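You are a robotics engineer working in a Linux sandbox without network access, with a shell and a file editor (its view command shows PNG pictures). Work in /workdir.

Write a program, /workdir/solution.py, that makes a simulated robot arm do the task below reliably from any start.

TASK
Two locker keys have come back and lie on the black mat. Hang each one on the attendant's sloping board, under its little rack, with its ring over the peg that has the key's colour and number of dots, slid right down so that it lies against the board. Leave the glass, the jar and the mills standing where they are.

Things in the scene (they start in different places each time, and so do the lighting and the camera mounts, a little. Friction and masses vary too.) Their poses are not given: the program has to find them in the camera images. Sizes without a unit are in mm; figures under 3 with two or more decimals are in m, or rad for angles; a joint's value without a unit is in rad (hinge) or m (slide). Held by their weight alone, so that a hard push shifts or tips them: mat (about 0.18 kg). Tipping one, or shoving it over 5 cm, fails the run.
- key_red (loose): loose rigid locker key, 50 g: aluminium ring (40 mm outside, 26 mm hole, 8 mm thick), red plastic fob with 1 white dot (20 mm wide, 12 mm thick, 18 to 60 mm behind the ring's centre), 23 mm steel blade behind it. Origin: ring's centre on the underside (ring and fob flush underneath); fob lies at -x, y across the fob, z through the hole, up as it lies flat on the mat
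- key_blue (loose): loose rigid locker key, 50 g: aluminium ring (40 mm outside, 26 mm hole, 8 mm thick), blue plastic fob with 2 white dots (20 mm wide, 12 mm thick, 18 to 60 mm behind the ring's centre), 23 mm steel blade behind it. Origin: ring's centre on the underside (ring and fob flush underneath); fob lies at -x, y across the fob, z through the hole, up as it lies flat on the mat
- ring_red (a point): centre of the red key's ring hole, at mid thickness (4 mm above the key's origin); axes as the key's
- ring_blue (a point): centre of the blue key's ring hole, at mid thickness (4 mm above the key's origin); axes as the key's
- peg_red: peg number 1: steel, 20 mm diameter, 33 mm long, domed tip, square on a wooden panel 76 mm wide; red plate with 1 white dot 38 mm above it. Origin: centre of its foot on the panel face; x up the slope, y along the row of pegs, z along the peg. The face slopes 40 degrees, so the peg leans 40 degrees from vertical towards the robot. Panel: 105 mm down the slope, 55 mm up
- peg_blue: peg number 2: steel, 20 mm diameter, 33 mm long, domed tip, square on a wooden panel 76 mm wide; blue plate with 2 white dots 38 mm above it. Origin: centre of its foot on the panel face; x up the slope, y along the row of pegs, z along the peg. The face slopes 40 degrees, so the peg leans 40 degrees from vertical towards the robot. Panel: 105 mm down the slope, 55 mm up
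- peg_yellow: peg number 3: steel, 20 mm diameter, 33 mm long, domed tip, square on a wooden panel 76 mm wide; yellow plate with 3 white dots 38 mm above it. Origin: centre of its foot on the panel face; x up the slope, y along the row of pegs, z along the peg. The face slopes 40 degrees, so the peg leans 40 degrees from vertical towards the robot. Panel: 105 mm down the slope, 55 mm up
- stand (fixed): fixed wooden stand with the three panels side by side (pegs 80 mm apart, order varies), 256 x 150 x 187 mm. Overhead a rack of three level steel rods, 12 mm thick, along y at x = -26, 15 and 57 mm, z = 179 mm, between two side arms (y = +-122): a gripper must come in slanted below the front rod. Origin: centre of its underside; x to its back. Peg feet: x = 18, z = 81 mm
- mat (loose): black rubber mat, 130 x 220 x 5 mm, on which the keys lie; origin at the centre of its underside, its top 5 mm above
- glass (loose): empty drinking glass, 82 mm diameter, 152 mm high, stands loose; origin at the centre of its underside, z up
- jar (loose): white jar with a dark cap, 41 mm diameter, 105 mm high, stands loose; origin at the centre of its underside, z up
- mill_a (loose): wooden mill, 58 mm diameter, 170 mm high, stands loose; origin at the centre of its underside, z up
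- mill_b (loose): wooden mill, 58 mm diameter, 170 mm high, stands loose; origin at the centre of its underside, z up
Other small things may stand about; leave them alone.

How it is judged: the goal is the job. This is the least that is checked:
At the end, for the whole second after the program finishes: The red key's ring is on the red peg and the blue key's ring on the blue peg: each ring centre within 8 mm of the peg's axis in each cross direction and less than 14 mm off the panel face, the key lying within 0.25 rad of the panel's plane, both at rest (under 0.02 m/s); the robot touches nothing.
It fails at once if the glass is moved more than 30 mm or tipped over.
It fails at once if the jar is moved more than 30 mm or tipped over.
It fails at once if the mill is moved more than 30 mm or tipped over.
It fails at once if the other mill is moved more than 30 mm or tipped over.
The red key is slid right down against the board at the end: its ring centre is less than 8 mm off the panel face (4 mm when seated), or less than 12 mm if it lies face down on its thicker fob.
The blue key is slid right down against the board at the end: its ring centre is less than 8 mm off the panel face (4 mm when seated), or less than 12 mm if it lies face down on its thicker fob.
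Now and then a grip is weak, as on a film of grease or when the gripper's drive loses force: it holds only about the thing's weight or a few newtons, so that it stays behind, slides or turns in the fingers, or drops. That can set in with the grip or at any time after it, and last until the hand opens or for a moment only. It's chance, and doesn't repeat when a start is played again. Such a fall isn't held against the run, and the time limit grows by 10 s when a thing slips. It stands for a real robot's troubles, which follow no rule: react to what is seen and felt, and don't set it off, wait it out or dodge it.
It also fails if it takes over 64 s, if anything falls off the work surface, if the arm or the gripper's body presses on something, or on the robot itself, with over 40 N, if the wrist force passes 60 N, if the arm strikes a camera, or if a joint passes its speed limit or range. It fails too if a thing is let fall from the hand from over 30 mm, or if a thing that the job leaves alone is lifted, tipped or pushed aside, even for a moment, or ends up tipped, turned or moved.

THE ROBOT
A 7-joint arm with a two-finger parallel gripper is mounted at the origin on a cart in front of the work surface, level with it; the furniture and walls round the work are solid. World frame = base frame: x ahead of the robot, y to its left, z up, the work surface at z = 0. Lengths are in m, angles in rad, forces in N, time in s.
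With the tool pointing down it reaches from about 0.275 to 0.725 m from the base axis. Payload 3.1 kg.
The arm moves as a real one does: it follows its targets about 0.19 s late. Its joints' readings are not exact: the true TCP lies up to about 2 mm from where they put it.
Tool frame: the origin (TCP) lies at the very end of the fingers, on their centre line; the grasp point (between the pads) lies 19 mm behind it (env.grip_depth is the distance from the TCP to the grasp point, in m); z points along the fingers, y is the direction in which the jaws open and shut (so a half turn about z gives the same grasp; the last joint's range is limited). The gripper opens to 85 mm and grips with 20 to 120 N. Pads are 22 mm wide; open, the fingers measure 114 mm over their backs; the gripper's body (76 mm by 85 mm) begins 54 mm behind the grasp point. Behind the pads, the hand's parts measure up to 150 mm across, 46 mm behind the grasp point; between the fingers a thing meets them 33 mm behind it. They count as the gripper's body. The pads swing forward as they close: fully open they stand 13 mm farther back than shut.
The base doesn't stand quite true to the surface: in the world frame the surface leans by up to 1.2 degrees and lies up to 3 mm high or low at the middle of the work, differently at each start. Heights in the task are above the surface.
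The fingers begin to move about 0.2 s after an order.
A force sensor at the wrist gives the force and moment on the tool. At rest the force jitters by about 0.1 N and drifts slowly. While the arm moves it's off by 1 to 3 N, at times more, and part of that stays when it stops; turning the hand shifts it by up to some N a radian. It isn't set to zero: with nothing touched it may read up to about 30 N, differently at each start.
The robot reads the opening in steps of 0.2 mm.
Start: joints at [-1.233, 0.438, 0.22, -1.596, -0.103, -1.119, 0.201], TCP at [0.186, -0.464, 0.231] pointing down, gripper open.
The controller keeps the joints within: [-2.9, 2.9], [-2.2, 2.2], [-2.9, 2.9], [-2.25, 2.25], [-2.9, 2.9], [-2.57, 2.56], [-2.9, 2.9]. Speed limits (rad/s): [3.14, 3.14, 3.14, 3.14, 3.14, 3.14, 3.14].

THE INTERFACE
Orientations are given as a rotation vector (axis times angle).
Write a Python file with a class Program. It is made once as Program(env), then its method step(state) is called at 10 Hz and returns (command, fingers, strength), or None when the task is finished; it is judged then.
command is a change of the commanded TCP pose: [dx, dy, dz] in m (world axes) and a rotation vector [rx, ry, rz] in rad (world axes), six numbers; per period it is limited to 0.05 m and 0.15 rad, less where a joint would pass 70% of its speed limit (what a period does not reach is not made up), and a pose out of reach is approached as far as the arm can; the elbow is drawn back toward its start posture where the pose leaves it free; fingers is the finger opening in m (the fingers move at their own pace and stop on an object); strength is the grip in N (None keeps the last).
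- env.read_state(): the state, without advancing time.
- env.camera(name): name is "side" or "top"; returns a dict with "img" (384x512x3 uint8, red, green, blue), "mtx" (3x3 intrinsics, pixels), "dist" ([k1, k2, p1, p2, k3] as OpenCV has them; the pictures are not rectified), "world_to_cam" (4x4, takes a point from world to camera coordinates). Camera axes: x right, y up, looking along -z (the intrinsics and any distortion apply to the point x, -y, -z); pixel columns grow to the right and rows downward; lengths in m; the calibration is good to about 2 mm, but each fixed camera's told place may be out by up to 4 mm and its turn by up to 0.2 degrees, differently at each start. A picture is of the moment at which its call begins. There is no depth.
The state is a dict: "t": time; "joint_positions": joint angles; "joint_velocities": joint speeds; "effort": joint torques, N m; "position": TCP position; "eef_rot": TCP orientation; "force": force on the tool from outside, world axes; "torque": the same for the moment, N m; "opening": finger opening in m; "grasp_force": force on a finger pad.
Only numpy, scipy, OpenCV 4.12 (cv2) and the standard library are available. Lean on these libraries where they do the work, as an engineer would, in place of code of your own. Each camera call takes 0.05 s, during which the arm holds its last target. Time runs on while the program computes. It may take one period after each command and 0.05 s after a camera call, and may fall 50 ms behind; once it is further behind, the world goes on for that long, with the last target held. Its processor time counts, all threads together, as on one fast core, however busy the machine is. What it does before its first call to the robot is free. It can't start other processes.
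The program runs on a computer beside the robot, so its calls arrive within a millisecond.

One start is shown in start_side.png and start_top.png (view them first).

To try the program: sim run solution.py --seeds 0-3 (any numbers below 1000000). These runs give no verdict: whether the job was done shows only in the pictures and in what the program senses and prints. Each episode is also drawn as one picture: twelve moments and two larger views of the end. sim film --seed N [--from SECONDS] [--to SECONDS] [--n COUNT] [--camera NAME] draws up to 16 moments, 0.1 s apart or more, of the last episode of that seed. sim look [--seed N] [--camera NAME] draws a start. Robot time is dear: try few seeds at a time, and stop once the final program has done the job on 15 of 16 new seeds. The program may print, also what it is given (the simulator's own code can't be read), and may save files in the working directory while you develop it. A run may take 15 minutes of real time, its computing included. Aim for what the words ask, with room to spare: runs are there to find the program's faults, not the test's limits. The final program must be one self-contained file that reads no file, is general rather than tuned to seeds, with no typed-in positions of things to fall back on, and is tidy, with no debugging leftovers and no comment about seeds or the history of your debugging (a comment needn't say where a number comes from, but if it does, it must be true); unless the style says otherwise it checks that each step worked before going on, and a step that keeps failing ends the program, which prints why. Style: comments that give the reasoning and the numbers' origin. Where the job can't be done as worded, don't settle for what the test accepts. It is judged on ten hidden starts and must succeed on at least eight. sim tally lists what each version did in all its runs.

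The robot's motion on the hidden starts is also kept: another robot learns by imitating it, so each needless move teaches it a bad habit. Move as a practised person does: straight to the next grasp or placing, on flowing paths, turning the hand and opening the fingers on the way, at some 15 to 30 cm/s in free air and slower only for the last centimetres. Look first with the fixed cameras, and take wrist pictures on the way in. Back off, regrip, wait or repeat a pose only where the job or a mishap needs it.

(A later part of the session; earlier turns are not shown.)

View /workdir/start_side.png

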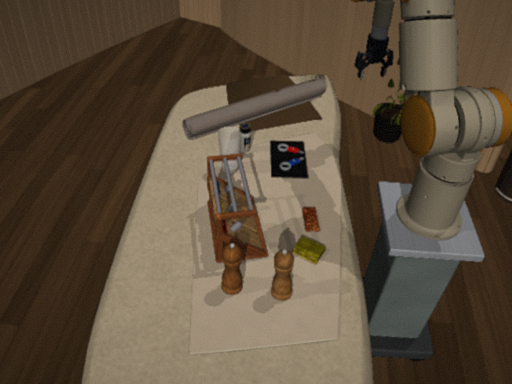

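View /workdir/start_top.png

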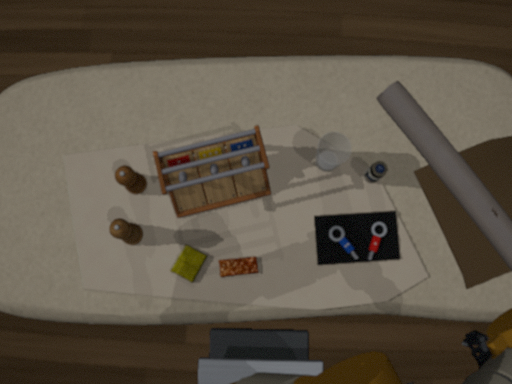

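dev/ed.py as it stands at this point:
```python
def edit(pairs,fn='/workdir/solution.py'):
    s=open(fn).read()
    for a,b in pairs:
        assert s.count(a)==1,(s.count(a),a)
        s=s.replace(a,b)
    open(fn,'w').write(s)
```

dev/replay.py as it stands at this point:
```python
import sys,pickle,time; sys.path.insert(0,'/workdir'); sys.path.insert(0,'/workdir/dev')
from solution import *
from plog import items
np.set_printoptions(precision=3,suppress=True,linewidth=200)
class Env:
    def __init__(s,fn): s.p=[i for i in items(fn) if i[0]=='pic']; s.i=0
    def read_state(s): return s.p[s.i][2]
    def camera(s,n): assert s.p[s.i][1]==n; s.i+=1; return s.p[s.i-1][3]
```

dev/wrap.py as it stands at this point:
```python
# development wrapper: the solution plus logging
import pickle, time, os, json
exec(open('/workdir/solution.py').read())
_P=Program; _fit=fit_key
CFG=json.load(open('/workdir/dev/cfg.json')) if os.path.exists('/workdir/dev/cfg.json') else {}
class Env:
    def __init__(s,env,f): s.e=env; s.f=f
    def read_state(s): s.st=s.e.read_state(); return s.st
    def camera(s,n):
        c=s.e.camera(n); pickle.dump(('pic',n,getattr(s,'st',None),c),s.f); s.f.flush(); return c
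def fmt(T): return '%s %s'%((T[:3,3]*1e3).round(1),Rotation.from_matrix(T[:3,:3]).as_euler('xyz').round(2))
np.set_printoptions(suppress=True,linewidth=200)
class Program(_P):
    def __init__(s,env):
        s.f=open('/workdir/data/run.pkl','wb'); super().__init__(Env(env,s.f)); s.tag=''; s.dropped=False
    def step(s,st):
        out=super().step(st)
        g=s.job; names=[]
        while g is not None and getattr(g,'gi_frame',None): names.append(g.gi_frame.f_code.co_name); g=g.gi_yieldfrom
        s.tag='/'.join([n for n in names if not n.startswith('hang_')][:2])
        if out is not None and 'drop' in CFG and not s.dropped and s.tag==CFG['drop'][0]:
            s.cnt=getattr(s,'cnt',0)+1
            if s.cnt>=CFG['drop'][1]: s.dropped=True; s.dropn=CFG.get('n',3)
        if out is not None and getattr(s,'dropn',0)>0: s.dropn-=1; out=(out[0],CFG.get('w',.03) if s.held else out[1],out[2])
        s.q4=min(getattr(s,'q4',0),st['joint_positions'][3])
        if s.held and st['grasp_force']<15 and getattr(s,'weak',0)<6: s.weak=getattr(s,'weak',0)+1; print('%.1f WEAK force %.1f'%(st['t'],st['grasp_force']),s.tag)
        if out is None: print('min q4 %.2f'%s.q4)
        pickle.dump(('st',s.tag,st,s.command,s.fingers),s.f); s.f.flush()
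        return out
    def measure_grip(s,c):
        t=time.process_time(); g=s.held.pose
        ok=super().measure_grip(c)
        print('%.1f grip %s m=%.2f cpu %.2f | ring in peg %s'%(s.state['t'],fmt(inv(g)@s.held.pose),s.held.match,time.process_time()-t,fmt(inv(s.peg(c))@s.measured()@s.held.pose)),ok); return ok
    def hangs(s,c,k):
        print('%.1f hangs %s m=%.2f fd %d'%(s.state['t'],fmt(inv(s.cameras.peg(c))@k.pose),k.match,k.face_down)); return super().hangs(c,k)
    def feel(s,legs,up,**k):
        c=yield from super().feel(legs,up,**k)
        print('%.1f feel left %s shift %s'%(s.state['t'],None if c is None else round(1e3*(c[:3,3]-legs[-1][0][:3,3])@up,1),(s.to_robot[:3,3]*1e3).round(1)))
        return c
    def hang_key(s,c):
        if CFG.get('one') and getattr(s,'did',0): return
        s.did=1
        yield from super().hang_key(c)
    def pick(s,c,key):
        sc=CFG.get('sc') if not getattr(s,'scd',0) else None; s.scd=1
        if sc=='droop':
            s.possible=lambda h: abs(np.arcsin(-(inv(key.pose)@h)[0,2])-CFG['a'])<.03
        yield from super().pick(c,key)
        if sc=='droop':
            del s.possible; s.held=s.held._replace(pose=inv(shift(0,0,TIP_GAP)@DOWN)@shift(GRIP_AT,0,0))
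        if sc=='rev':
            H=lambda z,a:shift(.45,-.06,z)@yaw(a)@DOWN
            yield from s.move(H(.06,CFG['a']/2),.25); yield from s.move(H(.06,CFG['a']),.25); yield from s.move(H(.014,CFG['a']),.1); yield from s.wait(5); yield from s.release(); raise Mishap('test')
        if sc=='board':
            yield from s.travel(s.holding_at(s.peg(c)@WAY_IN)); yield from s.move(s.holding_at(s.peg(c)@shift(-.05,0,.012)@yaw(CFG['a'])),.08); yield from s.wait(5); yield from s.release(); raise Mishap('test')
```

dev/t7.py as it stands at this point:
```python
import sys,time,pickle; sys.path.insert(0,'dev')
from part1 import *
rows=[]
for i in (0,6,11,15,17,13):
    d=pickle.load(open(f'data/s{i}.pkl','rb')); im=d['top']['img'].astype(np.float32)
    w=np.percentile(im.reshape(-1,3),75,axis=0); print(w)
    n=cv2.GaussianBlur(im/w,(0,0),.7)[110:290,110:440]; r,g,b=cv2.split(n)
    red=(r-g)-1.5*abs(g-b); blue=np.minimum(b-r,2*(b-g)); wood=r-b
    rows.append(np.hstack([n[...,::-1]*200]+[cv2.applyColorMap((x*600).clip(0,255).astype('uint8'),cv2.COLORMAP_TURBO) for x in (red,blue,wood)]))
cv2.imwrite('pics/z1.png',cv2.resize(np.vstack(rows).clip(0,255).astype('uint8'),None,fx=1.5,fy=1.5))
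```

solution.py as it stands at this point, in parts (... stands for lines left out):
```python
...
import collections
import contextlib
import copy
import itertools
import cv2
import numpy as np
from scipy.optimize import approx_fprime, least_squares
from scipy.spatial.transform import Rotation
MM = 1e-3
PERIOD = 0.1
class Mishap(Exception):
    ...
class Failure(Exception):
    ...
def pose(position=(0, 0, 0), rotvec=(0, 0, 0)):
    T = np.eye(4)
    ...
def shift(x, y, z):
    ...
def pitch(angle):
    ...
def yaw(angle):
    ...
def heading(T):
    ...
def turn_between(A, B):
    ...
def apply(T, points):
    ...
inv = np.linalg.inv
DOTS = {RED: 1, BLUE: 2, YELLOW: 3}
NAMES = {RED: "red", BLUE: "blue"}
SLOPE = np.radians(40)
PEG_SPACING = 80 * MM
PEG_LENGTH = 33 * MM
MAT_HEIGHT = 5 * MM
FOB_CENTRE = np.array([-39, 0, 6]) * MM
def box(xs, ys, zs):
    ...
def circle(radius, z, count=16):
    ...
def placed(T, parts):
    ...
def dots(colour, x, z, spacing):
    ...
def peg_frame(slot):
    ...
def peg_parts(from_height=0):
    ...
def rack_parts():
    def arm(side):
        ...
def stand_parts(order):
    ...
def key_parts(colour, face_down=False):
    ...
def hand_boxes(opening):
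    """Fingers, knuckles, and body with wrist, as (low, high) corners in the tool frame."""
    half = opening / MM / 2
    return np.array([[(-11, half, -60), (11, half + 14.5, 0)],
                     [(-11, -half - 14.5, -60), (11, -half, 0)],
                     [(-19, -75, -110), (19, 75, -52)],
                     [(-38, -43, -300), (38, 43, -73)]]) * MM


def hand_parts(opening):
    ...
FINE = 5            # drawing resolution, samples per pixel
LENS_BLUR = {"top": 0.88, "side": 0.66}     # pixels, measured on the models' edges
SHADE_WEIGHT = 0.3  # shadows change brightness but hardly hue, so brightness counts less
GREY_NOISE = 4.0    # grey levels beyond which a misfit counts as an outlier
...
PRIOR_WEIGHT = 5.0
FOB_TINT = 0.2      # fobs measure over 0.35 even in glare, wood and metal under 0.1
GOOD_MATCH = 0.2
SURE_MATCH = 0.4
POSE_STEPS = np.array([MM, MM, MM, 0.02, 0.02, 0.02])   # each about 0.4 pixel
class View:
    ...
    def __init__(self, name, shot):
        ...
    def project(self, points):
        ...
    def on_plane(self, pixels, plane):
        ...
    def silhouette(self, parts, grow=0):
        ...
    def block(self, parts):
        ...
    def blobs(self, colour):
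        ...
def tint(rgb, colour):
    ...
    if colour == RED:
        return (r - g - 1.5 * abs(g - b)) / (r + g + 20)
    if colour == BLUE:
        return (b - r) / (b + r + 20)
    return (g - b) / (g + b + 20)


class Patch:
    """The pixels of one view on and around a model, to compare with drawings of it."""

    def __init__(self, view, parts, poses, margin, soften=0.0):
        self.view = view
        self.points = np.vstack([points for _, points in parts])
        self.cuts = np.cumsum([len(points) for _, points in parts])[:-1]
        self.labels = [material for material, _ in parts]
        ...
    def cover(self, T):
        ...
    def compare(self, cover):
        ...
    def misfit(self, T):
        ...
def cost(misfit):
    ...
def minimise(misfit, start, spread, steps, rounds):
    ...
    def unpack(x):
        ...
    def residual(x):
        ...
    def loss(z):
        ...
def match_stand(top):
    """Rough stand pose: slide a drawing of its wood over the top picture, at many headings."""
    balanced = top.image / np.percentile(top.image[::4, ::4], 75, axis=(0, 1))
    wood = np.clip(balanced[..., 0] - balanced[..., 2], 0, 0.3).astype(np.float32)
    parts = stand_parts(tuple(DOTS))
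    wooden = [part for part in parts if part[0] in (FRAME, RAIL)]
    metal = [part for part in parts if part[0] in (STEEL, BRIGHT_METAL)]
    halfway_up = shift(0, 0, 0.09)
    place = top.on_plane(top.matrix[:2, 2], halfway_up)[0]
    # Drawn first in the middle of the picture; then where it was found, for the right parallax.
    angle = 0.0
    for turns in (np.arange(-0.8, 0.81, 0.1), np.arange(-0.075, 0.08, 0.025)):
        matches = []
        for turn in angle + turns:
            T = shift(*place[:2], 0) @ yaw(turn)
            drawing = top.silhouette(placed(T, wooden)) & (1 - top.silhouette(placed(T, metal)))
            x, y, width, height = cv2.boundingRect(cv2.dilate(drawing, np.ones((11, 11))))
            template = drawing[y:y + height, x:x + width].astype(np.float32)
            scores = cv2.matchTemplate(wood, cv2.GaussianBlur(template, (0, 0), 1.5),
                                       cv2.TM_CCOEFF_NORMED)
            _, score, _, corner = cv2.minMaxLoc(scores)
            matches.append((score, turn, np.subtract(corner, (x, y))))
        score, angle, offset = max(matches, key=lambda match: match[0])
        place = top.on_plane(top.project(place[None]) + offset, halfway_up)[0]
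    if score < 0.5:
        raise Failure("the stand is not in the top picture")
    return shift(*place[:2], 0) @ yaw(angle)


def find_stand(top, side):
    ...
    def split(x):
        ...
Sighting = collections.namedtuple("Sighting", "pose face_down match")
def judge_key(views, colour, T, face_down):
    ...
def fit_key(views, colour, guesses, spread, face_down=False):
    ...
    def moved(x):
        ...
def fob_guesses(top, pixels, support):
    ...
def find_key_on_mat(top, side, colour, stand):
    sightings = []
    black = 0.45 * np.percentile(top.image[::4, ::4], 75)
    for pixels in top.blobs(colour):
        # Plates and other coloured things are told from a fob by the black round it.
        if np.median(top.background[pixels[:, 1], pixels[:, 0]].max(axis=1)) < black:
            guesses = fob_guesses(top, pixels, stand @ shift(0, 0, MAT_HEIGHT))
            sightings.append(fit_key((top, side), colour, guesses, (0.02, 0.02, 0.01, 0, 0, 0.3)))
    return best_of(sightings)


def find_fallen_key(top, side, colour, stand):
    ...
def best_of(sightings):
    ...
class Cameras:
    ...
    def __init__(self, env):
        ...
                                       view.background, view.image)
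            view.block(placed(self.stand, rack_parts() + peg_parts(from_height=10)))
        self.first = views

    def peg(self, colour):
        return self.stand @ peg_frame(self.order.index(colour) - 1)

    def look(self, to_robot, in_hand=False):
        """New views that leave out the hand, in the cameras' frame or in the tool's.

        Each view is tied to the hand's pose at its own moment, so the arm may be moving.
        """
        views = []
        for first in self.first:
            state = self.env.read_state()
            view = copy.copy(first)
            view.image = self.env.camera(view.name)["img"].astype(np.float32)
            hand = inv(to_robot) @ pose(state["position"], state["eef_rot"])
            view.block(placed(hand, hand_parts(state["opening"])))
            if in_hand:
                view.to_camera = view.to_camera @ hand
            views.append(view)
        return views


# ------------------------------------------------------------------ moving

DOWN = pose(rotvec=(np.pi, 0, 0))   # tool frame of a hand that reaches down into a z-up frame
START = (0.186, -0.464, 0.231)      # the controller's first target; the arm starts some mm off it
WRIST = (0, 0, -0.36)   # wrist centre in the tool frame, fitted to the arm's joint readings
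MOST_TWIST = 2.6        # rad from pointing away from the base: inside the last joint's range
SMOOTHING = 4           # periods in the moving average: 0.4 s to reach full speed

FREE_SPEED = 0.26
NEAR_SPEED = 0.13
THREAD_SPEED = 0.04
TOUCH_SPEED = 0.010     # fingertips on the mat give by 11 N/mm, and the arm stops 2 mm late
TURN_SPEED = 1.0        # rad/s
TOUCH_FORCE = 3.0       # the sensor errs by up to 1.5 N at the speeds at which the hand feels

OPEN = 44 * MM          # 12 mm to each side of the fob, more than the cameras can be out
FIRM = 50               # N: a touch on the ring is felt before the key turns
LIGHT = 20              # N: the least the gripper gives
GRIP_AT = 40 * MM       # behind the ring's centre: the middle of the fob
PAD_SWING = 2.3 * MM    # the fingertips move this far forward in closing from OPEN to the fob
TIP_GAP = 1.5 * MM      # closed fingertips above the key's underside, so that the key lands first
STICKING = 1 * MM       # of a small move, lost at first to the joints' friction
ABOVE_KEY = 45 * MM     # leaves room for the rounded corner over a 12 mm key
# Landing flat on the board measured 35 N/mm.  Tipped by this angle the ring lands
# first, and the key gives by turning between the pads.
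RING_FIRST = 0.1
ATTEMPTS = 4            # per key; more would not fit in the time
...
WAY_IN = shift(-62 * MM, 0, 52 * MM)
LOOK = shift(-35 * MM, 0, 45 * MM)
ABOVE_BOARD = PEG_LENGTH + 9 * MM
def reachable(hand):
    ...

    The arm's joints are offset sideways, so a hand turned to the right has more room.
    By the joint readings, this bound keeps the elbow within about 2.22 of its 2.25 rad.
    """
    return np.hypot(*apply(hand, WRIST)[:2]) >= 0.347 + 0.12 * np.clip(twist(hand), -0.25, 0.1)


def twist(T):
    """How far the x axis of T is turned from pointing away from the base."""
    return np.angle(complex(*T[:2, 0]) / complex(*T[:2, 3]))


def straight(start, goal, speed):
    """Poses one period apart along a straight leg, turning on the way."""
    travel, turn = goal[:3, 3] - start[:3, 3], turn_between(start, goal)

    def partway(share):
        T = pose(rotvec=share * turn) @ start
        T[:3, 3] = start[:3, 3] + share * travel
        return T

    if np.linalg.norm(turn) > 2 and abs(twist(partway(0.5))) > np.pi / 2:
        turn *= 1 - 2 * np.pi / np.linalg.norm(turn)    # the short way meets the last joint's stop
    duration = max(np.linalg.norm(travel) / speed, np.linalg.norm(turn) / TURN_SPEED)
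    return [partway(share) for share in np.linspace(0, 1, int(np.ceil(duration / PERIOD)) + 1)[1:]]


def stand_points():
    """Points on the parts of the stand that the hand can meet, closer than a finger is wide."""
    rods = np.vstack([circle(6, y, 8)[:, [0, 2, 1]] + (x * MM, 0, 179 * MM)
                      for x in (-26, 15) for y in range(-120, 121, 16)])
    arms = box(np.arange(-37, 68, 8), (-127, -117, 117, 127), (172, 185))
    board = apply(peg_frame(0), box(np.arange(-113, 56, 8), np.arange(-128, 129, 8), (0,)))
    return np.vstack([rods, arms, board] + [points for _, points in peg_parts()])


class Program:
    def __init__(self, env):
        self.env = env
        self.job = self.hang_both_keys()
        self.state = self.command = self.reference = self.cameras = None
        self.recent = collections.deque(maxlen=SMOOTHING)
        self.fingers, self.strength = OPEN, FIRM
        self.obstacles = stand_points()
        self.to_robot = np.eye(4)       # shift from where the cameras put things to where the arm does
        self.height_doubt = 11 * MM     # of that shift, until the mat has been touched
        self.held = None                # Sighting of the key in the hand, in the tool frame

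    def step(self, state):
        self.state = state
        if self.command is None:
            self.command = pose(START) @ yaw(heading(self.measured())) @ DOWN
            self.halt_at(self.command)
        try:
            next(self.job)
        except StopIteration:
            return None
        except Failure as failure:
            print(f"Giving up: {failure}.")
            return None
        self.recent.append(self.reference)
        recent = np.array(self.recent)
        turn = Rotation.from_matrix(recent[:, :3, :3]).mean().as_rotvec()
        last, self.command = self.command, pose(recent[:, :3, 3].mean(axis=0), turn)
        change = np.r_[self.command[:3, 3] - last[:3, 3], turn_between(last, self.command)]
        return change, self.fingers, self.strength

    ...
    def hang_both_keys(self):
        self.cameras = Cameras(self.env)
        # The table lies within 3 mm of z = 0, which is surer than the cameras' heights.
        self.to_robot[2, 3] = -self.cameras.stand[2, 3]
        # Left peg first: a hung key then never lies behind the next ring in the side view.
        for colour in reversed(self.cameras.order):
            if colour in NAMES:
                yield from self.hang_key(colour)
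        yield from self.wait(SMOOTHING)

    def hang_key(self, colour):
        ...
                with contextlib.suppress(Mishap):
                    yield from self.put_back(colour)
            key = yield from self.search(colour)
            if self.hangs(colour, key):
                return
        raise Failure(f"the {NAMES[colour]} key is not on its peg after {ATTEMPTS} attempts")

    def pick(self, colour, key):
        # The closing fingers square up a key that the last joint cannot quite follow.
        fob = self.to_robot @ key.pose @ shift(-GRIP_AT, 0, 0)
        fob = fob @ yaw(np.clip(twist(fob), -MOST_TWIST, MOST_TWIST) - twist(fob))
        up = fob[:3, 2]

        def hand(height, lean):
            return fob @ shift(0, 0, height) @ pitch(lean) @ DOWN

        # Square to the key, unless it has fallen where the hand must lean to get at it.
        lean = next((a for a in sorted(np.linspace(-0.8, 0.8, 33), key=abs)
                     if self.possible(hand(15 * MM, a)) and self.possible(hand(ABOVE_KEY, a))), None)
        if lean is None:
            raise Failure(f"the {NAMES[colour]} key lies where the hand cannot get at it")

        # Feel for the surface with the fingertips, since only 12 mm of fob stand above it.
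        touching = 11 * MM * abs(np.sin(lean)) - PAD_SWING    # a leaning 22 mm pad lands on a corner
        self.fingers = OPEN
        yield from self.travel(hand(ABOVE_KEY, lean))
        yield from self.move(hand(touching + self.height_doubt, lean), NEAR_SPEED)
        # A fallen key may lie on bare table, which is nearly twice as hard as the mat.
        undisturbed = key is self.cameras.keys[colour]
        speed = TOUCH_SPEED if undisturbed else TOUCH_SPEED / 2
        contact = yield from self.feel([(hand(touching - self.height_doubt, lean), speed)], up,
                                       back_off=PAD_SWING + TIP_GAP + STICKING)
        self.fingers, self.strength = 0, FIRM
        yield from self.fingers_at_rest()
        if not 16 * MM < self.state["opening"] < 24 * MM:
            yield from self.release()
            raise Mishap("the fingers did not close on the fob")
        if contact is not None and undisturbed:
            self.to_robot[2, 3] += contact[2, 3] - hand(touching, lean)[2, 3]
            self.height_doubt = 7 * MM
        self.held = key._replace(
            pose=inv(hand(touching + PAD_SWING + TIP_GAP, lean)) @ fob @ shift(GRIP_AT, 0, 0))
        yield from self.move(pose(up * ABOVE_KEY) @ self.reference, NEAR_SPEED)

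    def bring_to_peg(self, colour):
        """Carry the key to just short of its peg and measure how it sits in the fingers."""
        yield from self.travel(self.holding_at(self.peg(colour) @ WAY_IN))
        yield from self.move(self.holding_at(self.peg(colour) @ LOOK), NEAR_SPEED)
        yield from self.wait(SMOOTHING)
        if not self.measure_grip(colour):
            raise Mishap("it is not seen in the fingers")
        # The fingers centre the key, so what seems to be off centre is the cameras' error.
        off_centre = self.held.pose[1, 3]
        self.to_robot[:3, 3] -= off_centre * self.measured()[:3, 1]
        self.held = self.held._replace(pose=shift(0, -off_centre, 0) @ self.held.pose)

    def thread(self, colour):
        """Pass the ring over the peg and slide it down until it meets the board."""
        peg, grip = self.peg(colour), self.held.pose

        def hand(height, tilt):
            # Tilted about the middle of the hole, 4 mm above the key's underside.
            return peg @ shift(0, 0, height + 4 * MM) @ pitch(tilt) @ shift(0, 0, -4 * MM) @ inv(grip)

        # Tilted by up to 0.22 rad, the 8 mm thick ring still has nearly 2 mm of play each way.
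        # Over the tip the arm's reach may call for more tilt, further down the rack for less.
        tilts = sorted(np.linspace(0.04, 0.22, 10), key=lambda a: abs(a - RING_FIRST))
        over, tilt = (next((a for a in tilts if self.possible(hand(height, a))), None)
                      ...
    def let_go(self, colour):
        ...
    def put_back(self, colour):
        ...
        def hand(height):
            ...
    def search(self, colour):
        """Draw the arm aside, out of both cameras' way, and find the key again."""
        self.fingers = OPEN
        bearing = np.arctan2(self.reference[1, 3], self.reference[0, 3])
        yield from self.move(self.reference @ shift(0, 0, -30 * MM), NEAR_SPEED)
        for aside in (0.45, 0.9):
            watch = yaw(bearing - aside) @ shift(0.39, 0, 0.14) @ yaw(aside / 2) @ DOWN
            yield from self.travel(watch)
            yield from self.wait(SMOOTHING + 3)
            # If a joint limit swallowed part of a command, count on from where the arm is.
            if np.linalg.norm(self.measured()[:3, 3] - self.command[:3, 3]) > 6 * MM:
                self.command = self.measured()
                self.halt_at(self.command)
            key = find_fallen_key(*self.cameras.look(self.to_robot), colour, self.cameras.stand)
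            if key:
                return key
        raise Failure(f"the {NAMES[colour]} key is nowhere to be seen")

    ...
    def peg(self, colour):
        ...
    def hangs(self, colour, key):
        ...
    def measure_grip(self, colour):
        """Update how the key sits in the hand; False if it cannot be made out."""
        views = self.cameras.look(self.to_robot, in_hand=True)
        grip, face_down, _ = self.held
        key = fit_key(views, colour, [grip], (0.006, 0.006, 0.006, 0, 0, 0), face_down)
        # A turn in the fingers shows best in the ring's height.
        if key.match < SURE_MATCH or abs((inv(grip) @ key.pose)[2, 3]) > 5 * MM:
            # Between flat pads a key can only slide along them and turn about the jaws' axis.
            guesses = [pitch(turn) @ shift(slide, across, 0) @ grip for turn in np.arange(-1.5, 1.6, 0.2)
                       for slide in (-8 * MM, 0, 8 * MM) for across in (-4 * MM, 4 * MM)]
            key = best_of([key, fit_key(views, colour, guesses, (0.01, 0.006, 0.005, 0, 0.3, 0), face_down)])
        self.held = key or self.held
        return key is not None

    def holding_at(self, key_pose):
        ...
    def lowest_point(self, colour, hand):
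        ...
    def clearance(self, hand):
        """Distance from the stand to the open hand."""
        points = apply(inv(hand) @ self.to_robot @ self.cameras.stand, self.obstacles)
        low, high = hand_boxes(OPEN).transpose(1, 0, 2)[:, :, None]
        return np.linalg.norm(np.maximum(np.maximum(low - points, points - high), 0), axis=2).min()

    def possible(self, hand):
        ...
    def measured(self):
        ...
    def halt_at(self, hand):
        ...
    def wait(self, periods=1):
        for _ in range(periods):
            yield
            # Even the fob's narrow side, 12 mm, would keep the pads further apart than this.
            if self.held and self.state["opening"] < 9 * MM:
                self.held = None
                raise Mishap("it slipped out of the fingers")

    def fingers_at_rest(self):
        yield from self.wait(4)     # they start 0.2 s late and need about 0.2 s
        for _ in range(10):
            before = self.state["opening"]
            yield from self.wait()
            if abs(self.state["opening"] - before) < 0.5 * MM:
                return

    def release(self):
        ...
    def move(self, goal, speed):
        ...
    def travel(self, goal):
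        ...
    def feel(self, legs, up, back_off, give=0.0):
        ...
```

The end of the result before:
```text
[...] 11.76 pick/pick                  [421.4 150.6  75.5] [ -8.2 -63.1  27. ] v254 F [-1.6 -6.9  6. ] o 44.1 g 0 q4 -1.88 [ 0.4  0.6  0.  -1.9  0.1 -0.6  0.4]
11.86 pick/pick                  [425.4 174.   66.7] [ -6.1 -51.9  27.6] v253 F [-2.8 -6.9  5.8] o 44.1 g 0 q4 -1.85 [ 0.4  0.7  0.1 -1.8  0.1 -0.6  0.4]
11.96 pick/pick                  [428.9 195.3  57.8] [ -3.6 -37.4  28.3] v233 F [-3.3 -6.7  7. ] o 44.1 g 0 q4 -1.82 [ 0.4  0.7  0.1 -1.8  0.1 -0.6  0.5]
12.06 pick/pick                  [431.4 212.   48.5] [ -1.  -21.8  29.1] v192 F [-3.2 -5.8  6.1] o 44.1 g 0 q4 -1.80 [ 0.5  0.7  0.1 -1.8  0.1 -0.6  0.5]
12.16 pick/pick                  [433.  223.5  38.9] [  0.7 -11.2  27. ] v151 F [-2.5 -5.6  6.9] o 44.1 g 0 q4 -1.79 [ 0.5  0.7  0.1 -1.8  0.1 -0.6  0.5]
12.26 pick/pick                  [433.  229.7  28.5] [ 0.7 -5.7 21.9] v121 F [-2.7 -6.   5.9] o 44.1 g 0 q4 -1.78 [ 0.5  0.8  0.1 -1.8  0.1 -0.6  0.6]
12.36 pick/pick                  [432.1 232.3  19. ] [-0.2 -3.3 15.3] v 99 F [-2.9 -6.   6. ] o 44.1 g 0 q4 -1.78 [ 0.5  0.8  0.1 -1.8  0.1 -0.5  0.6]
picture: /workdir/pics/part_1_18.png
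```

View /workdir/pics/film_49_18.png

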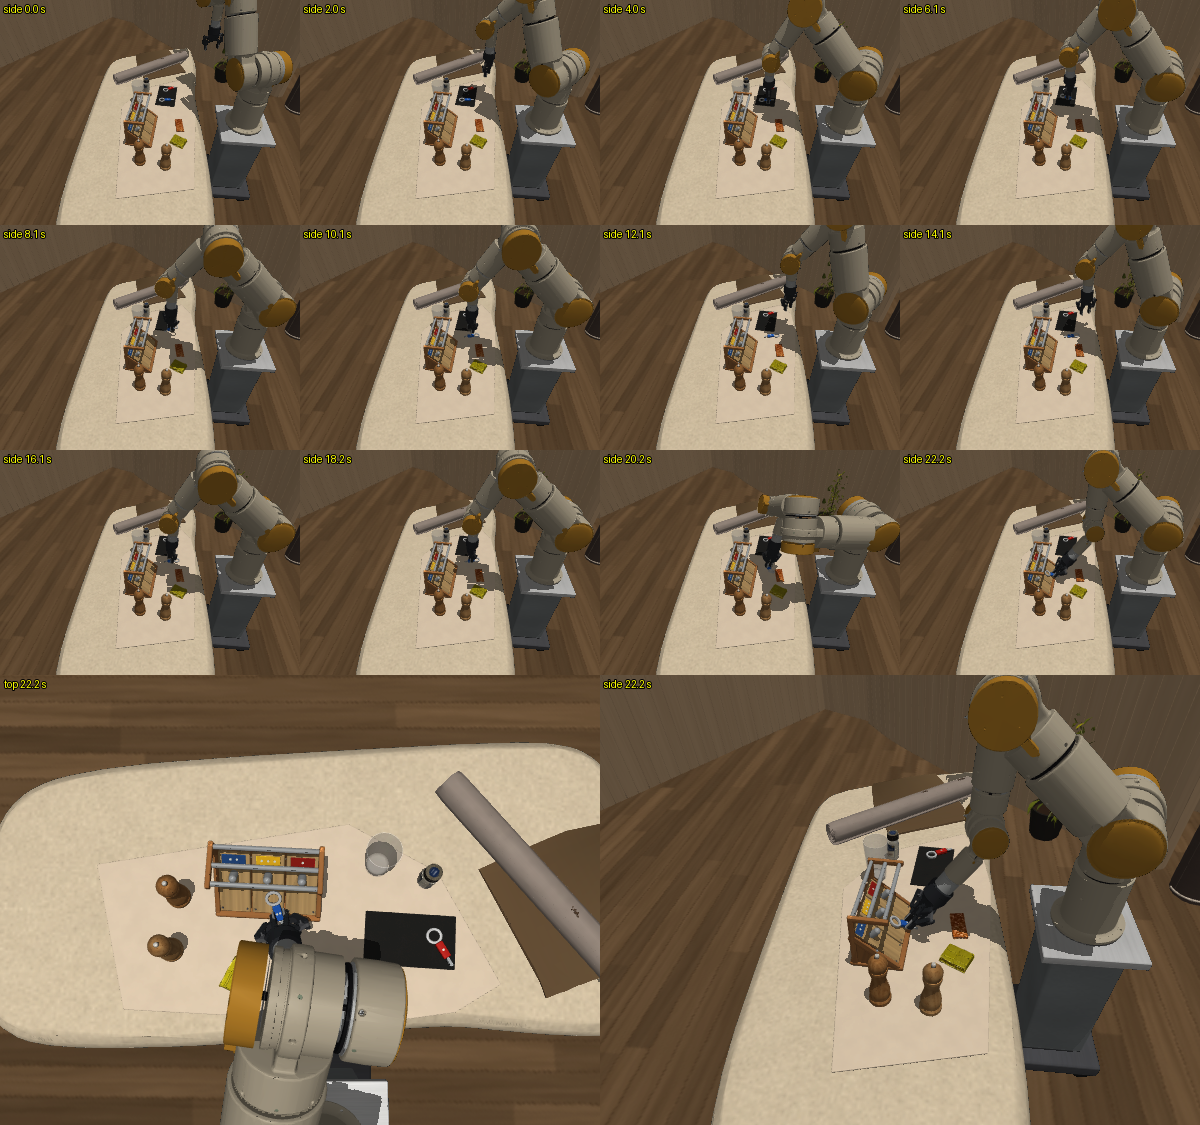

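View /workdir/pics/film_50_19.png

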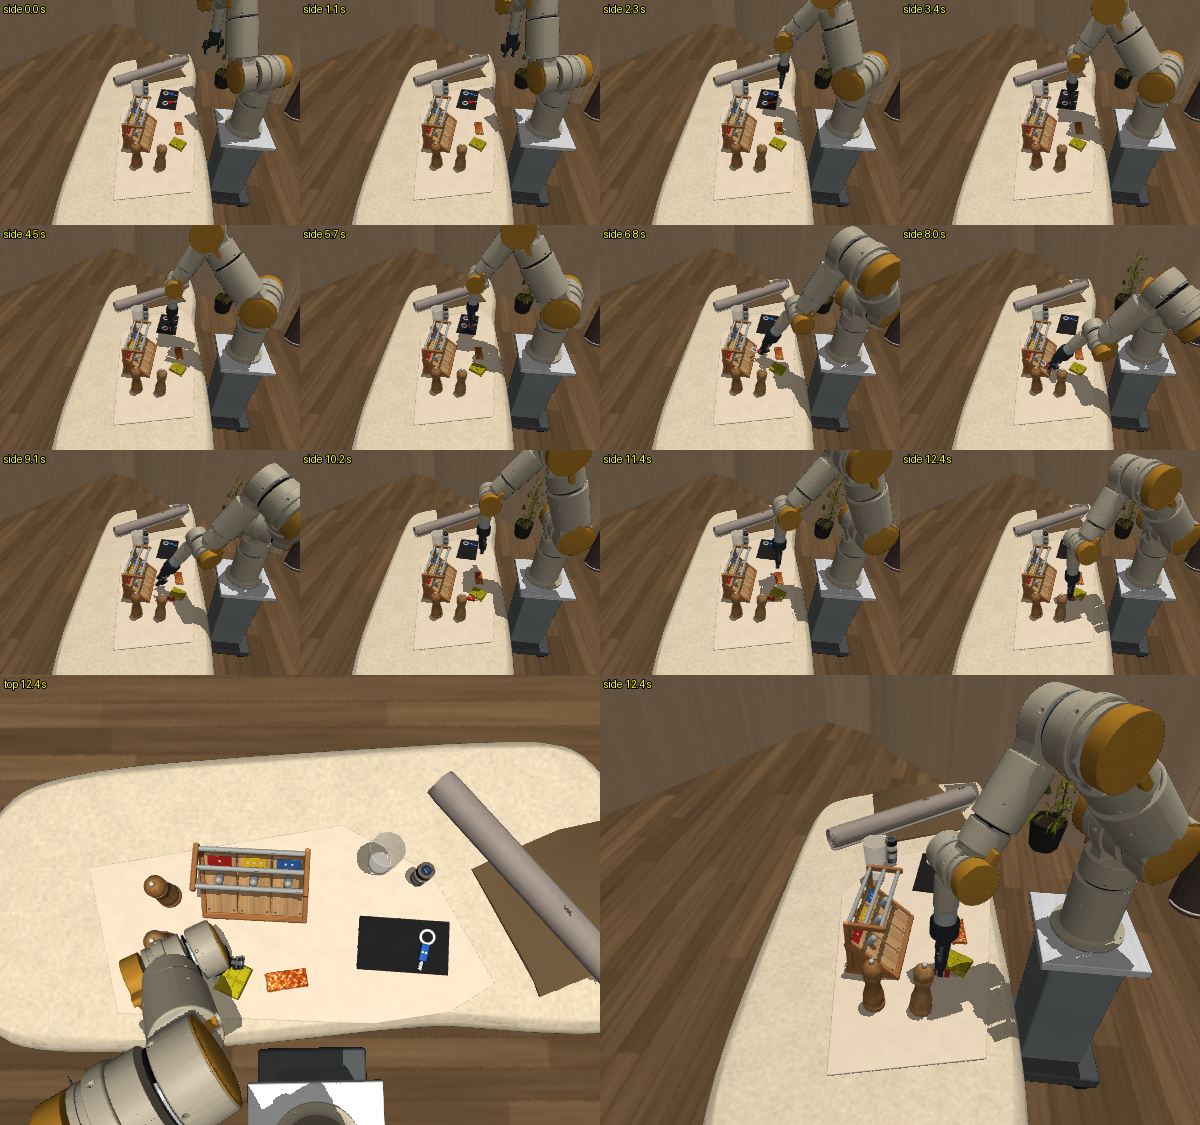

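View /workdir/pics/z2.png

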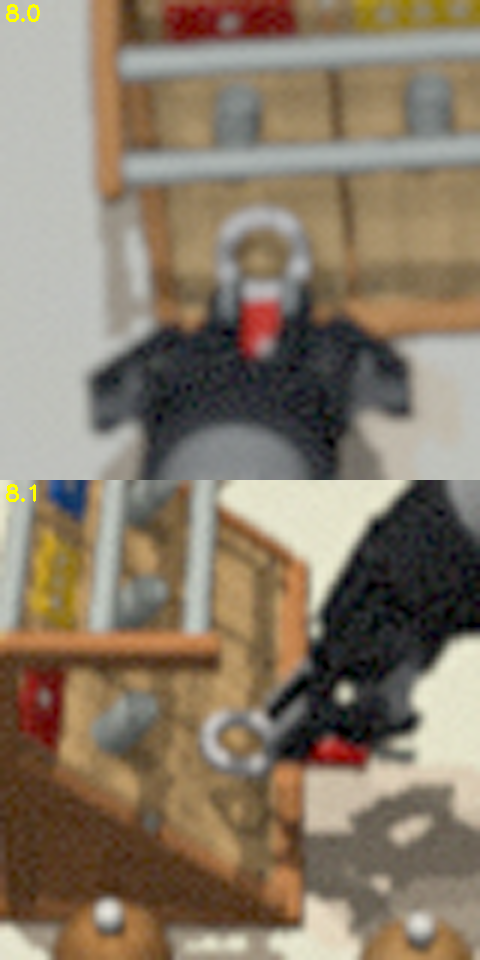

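```bash
cd /workdir; python3 - <<'EOF'
import sys; sys.path.insert(0,'dev')
from ed import edit
s=open('solution.py').read()
a=s.index('    def pick(self'); b=s.index('    def bring_to_peg(self')
s=s[:a]+'''    def pick(self, colour, key):
        undisturbed = key is self.cameras.keys[colour]
        grasp, crowded = self.choose_grasp(colour, key, undisturbed)
        hand, up = grasp.hand, grasp.frame[:3, 2]

        # Feel for the surface with the fingertips, since only 12 mm of fob stand above it.
        # A fallen key may lie on bare table, which is nearly twice as hard as the mat.
        swing = PAD_SWING * (grasp.opening - 20 * MM)
        touching = 11 * MM * abs(np.sin(grasp.lean)) - swing    # a leaning pad lands on its corner
        speed = TOUCH_SPEED if undisturbed else TOUCH_SPEED / 2
        self.fingers = grasp.opening
        yield from self.travel(hand(ABOVE_KEY))
        yield from self.move(hand(touching + (30 * MM if crowded else self.height_doubt)), NEAR_SPEED)
        contact = yield from self.feel([(hand(touching - self.height_doubt), speed)], up,
                                       back_off=swing + TIP_GAP + STICKING)
        self.fingers, self.strength = 0, FIRM
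        yield from self.fingers_at_rest()
        if not 16 * MM < self.state["opening"] < 24 * MM:
            yield from self.release()
            raise Mishap("the fingers did not close on the fob")
        if contact is not None and undisturbed:
            self.to_robot[2, 3] += contact[2, 3] - hand(touching)[2, 3]
            self.height_doubt = 7 * MM
        self.held = key._replace(
            pose=inv(hand(touching + swing + TIP_GAP)) @ grasp.frame @ shift(grasp.behind_ring, 0, 0))
        yield from self.move(pose(up * ABOVE_KEY) @ self.reference, NEAR_SPEED)

    def choose_grasp(self, colour, key, undisturbed):
        """The plainest grasp that clears the stand and other things, and whether any stay close.

        On the mat that is square across the middle of the fob.  For a fallen key the hand may
        have to lean, twist (the closing fingers square the key up), shift or open less.
        """
        lying = self.to_robot @ key.pose
        clutter = np.empty((0, 3)) if undisturbed else apply(self.to_robot, self.cameras.clutter(key.pose))
        options = sorted(itertools.product((0, 0.1, -0.1, 0.2, -0.2, 0.35, -0.35, 0.5, -0.5, 0.7, -0.7),
                                           (0, 0.3, -0.3), (0, -7 * MM, 6 * MM), (OPEN, NARROW)),
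                         key=lambda o: 2 * abs(o[0]) + abs(o[1]) + 20 * abs(o[2]) + 10 * (OPEN - o[3]))
        best, fewest = None, np.inf
        for lean, turn, along, opening in options:
            frame = lying @ shift(-GRIP_AT - along, 0, 0)
            turn = np.clip(twist(frame) + turn, -MOST_TWIST, MOST_TWIST) - twist(frame)
            grasp = Grasp(frame @ yaw(turn), lean, GRIP_AT + along, opening)
            if (opening == NARROW and abs(turn) > 0.05
                    or not all(self.possible(grasp.hand(height)) for height in (15 * MM, ABOVE_KEY))):
                continue
            near = sum(np.sum(gaps(grasp.hand(height), opening, clutter) < 3 * MM) for height in (0, 25 * MM))
            if near < fewest:
                best, fewest = grasp, near
            if near == 0:
                break
        if best is None:
            raise Failure(f"the {NAMES[colour]} key lies where the hand cannot get at it")
        return best, fewest > 0

'''+s[b:]
open('solution.py','w').write(s)
edit([
('''class Program:
''','''def gaps(hand, opening, points):
    """Distance of each point from the hand."""
    points = apply(inv(hand), points)
    low, high = hand_boxes(opening).transpose(1, 0, 2)[:, :, None]
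    return np.linalg.norm(np.maximum(np.maximum(low - points, points - high), 0), axis=2).min(axis=0)


class Grasp(collections.namedtuple("Grasp", "frame lean behind_ring opening")):
    """`frame` lies under the fob between the pads, with x towards the ring and z up."""

    def hand(self, height):
        return self.frame @ shift(0, 0, height) @ pitch(self.lean) @ DOWN


class Program:
'''),
('''        points = apply(inv(hand) @ self.to_robot @ self.cameras.stand, self.obstacles)
        low, high = hand_boxes(OPEN).transpose(1, 0, 2)[:, :, None]
        return np.linalg.norm(np.maximum(np.maximum(low - points, points - high), 0), axis=2).min()
''','''        return gaps(inv(self.to_robot @ self.cameras.stand) @ hand, OPEN, self.obstacles).min()
'''),
("PAD_SWING = 2.3 * MM    # the fingertips move this far forward in closing from OPEN to the fob","PAD_SWING = 0.095       # forward travel of the fingertips per closing travel, measured from OPEN"),
("FIRM = 50 ","NARROW = 31 * MM        # for a key that has fallen beside something\nFIRM = 50 "),
('''    def look(self, to_robot''','''    def clutter(self, around):
        """Points near `around` that may lie inside something: coloured in both first pictures."""
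        steps = np.arange(-133, 134, 7)
        points = apply(self.stand, box(steps, steps, np.arange(6, 175, 7))
                       + apply(inv(self.stand), around[:3, 3]) * (1, 1, 0))
        for view in self.first:
            balanced = white_balanced(cv2.blur(view.background, (3, 3)))
            filled = np.ptp(balanced, axis=2) > 0.3 * balanced.max(axis=2) + 0.05
            if view.name == "top":      # the stand's own shape is known
                filled &= view.silhouette(placed(self.stand, stand_parts(self.order)), 3) == 0
            x, y = np.round(view.project(points)).astype(int).T
            points = points[filled[y.clip(0, filled.shape[0] - 1), x.clip(0, filled.shape[1] - 1)]]
            if not len(points):
                break
        return points

    def look(self, to_robot'''),
('''    balanced = top.image / np.percentile(top.image[::4, ::4], 75, axis=(0, 1))
    wood = np.clip(balanced[..., 0] - balanced[..., 2], 0, 0.3).astype(np.float32)
''','''    balanced = white_balanced(top.image)
    wood = np.clip(balanced[..., 0] - balanced[..., 2], 0, 0.3)
'''),
('''class Patch:
''','''def white_balanced(image):
    """Scaled so that the pale table top, the brightest fifth of either picture, is near 1."""
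    return image / np.percentile(image[::4, ::4], 80, axis=(0, 1)).astype(np.float32)


class Patch:
'''),
('''    black = 0.45 * np.percentile(top.image[::4, ::4], 75)
''','''    brightness = white_balanced(top.background).max(axis=2)
'''),
("np.median(top.background[pixels[:, 1], pixels[:, 0]].max(axis=1)) < black","np.median(brightness[pixels[:, 1], pixels[:, 0]]) < 0.45"),
('''    if np.linalg.norm(turn) > 2 and abs(twist(partway(0.5))) > np.pi / 2:
        turn *= 1 - 2 * np.pi / np.linalg.norm(turn)    # the short way meets the last joint's stop
''','''    # Go the long way round if the short way leads through the last joint's stop.
    if abs(twist(goal) + bearing(goal) - twist(start) - bearing(start) - turn[2]) > np.pi:
        turn *= 1 - 2 * np.pi / np.linalg.norm(turn)
'''),
('''def twist(T):''','''def bearing(T):
    return np.arctan2(T[1, 3], T[0, 3])


def twist(T):'''),
("    return np.angle(complex(*T[:2, 0]) / complex(*T[:2, 3]))","    return heading(yaw(-bearing(T)) @ T)"),
("        bearing = np.arctan2(self.reference[1, 3], self.reference[0, 3])\n","        lost_at = bearing(self.reference)\n"),
("yaw(bearing - aside)","yaw(lost_at - aside)"),
('''            yield from self.wait(SMOOTHING + 3)
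            # If a joint limit swallowed part of a command, count on from where the arm is.
            if np.linalg.norm(self.measured()[:3, 3] - self.command[:3, 3]) > 6 * MM:
                self.command = self.measured()
                self.halt_at(self.command)
''','''            yield from self.arrive()
'''),
('''        yield from self.wait(SMOOTHING)
        if not self.measure_grip''','''        yield from self.arrive()
        if not self.measure_grip'''),
('''    def fingers_at_rest(self):''','''    def arrive(self):
        """Let the arm all but catch up with the reference."""
        yield from self.wait(SMOOTHING)
        if self.limit_met:
            # Part of a command may have been swallowed: count on from where the arm stops.
            yield from self.wait(6)
            goal, self.command = self.reference, self.measured()
            self.halt_at(self.command)
            self.limit_met = False
            yield from self.move(goal, NEAR_SPEED)
            yield from self.wait(SMOOTHING)

    def fingers_at_rest(self):'''),
('''        try:
            next(self.job)
''','''        self.limit_met |= bool(np.any(abs(state["joint_positions"]) > JOINT_RANGE - 0.02)
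                               or np.any(abs(state["joint_velocities"]) > JOINT_SPEED))
        try:
            next(self.job)
'''),
("        self.held = None                #","        self.limit_met = False\n        self.held = None                #"),
("SMOOTHING = 4 ","JOINT_RANGE = np.array([2.9, 2.2, 2.9, 2.25, 2.9, 2.56, 2.9])\nJOINT_SPEED = 1.9       # rad/s; commands are cut short at 70 % of 3.14\nSMOOTHING = 4 "),
("                     [(-19, -75, -110), (19, 75, -52)],","                     [(-19, -68, -110), (19, 68, -52)],     # measured with the hand half open"),
("for slide in (-8 * MM, 0, 8 * MM) for across","for slide in np.arange(-14, 15, 7) * MM for across"),
])
edit([("abs(np.arcsin(-(inv(key.pose)@h)[0,2])-CFG['a'])<.03","abs(np.arcsin(-(inv(key.pose)@h)[0,2])-CFG['a'])<.03"),
("    def pick(s,c,key):","    def choose_grasp(s,c,k,u):\n        t=time.process_time(); g=super().choose_grasp(c,k,u)\n        if not u: print('grasp',g[0][1:],g[1],'twist %.2f %.2f cpu %.2f'%(twist(k.pose),twist(g[0].frame),time.process_time()-t))\n        return g\n    def pick(s,c,key):")],'dev/wrap.py')
EOF
cat > dev/t10.py <<'EOF'
from replay import *
rows=[]
for seed,i in ((19,2),(5,4)):
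    e=Env(f'data/run{seed}.pkl'); P=Program(e); C=P.cameras=Cameras(e); e.i=i
    c=RED if seed==19 else BLUE
    V=C.look(np.eye(4)); k=find_fallen_key(*V,c,C.stand); t=time.time()
    g=P.choose_grasp(c,k,False); print(k.pose[:3,3],g[0][1:],g[1],twist(k.pose),twist(g[0].frame),time.time()-t)
    pts=C.clutter(k.pose); row=[]
    for v in V:
        im=cv2.resize((v.image*1.4).clip(0,255).astype('uint8')[...,::-1],None,fx=5,fy=5,interpolation=cv2.INTER_CUBIC)
        for p,q in sorted(zip(pts,v.project(pts)),key=lambda a:a[0][2]): cv2.circle(im,tuple(((q+.5)*5).astype(int)),1,(255,0,int(min(255,p[2]*3000))),-1)
        for _,b in placed(g[0].hand(0),hand_parts(g[0].opening))[:3]: cv2.polylines(im,[cv2.convexHull(((v.project(b)+.5)*5).astype('int32'))],True,(0,255,0))
        u,w=(v.project(k.pose[None,:3,3])[0]*5).astype(int); row.append(im[w-300:w+300,u-400:u+400])
    rows.append(np.hstack(row))
cv2.imwrite('pics/z1.png',np.vstack(rows))
EOF
OMP_NUM_THREADS=1 python3 dev/t10.py
```

View /workdir/pics/z1.png

```text
[0.472 0.232 0.003] (0.35, 0.033, 0.044) True -0.569512945503967 -0.30716930167237005 0.18696880340576172
[0.515 0.155 0.002] (0, 0.04, 0.044) False -0.8321647368588814 -0.8900045835117659 0.07691407203674316
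```

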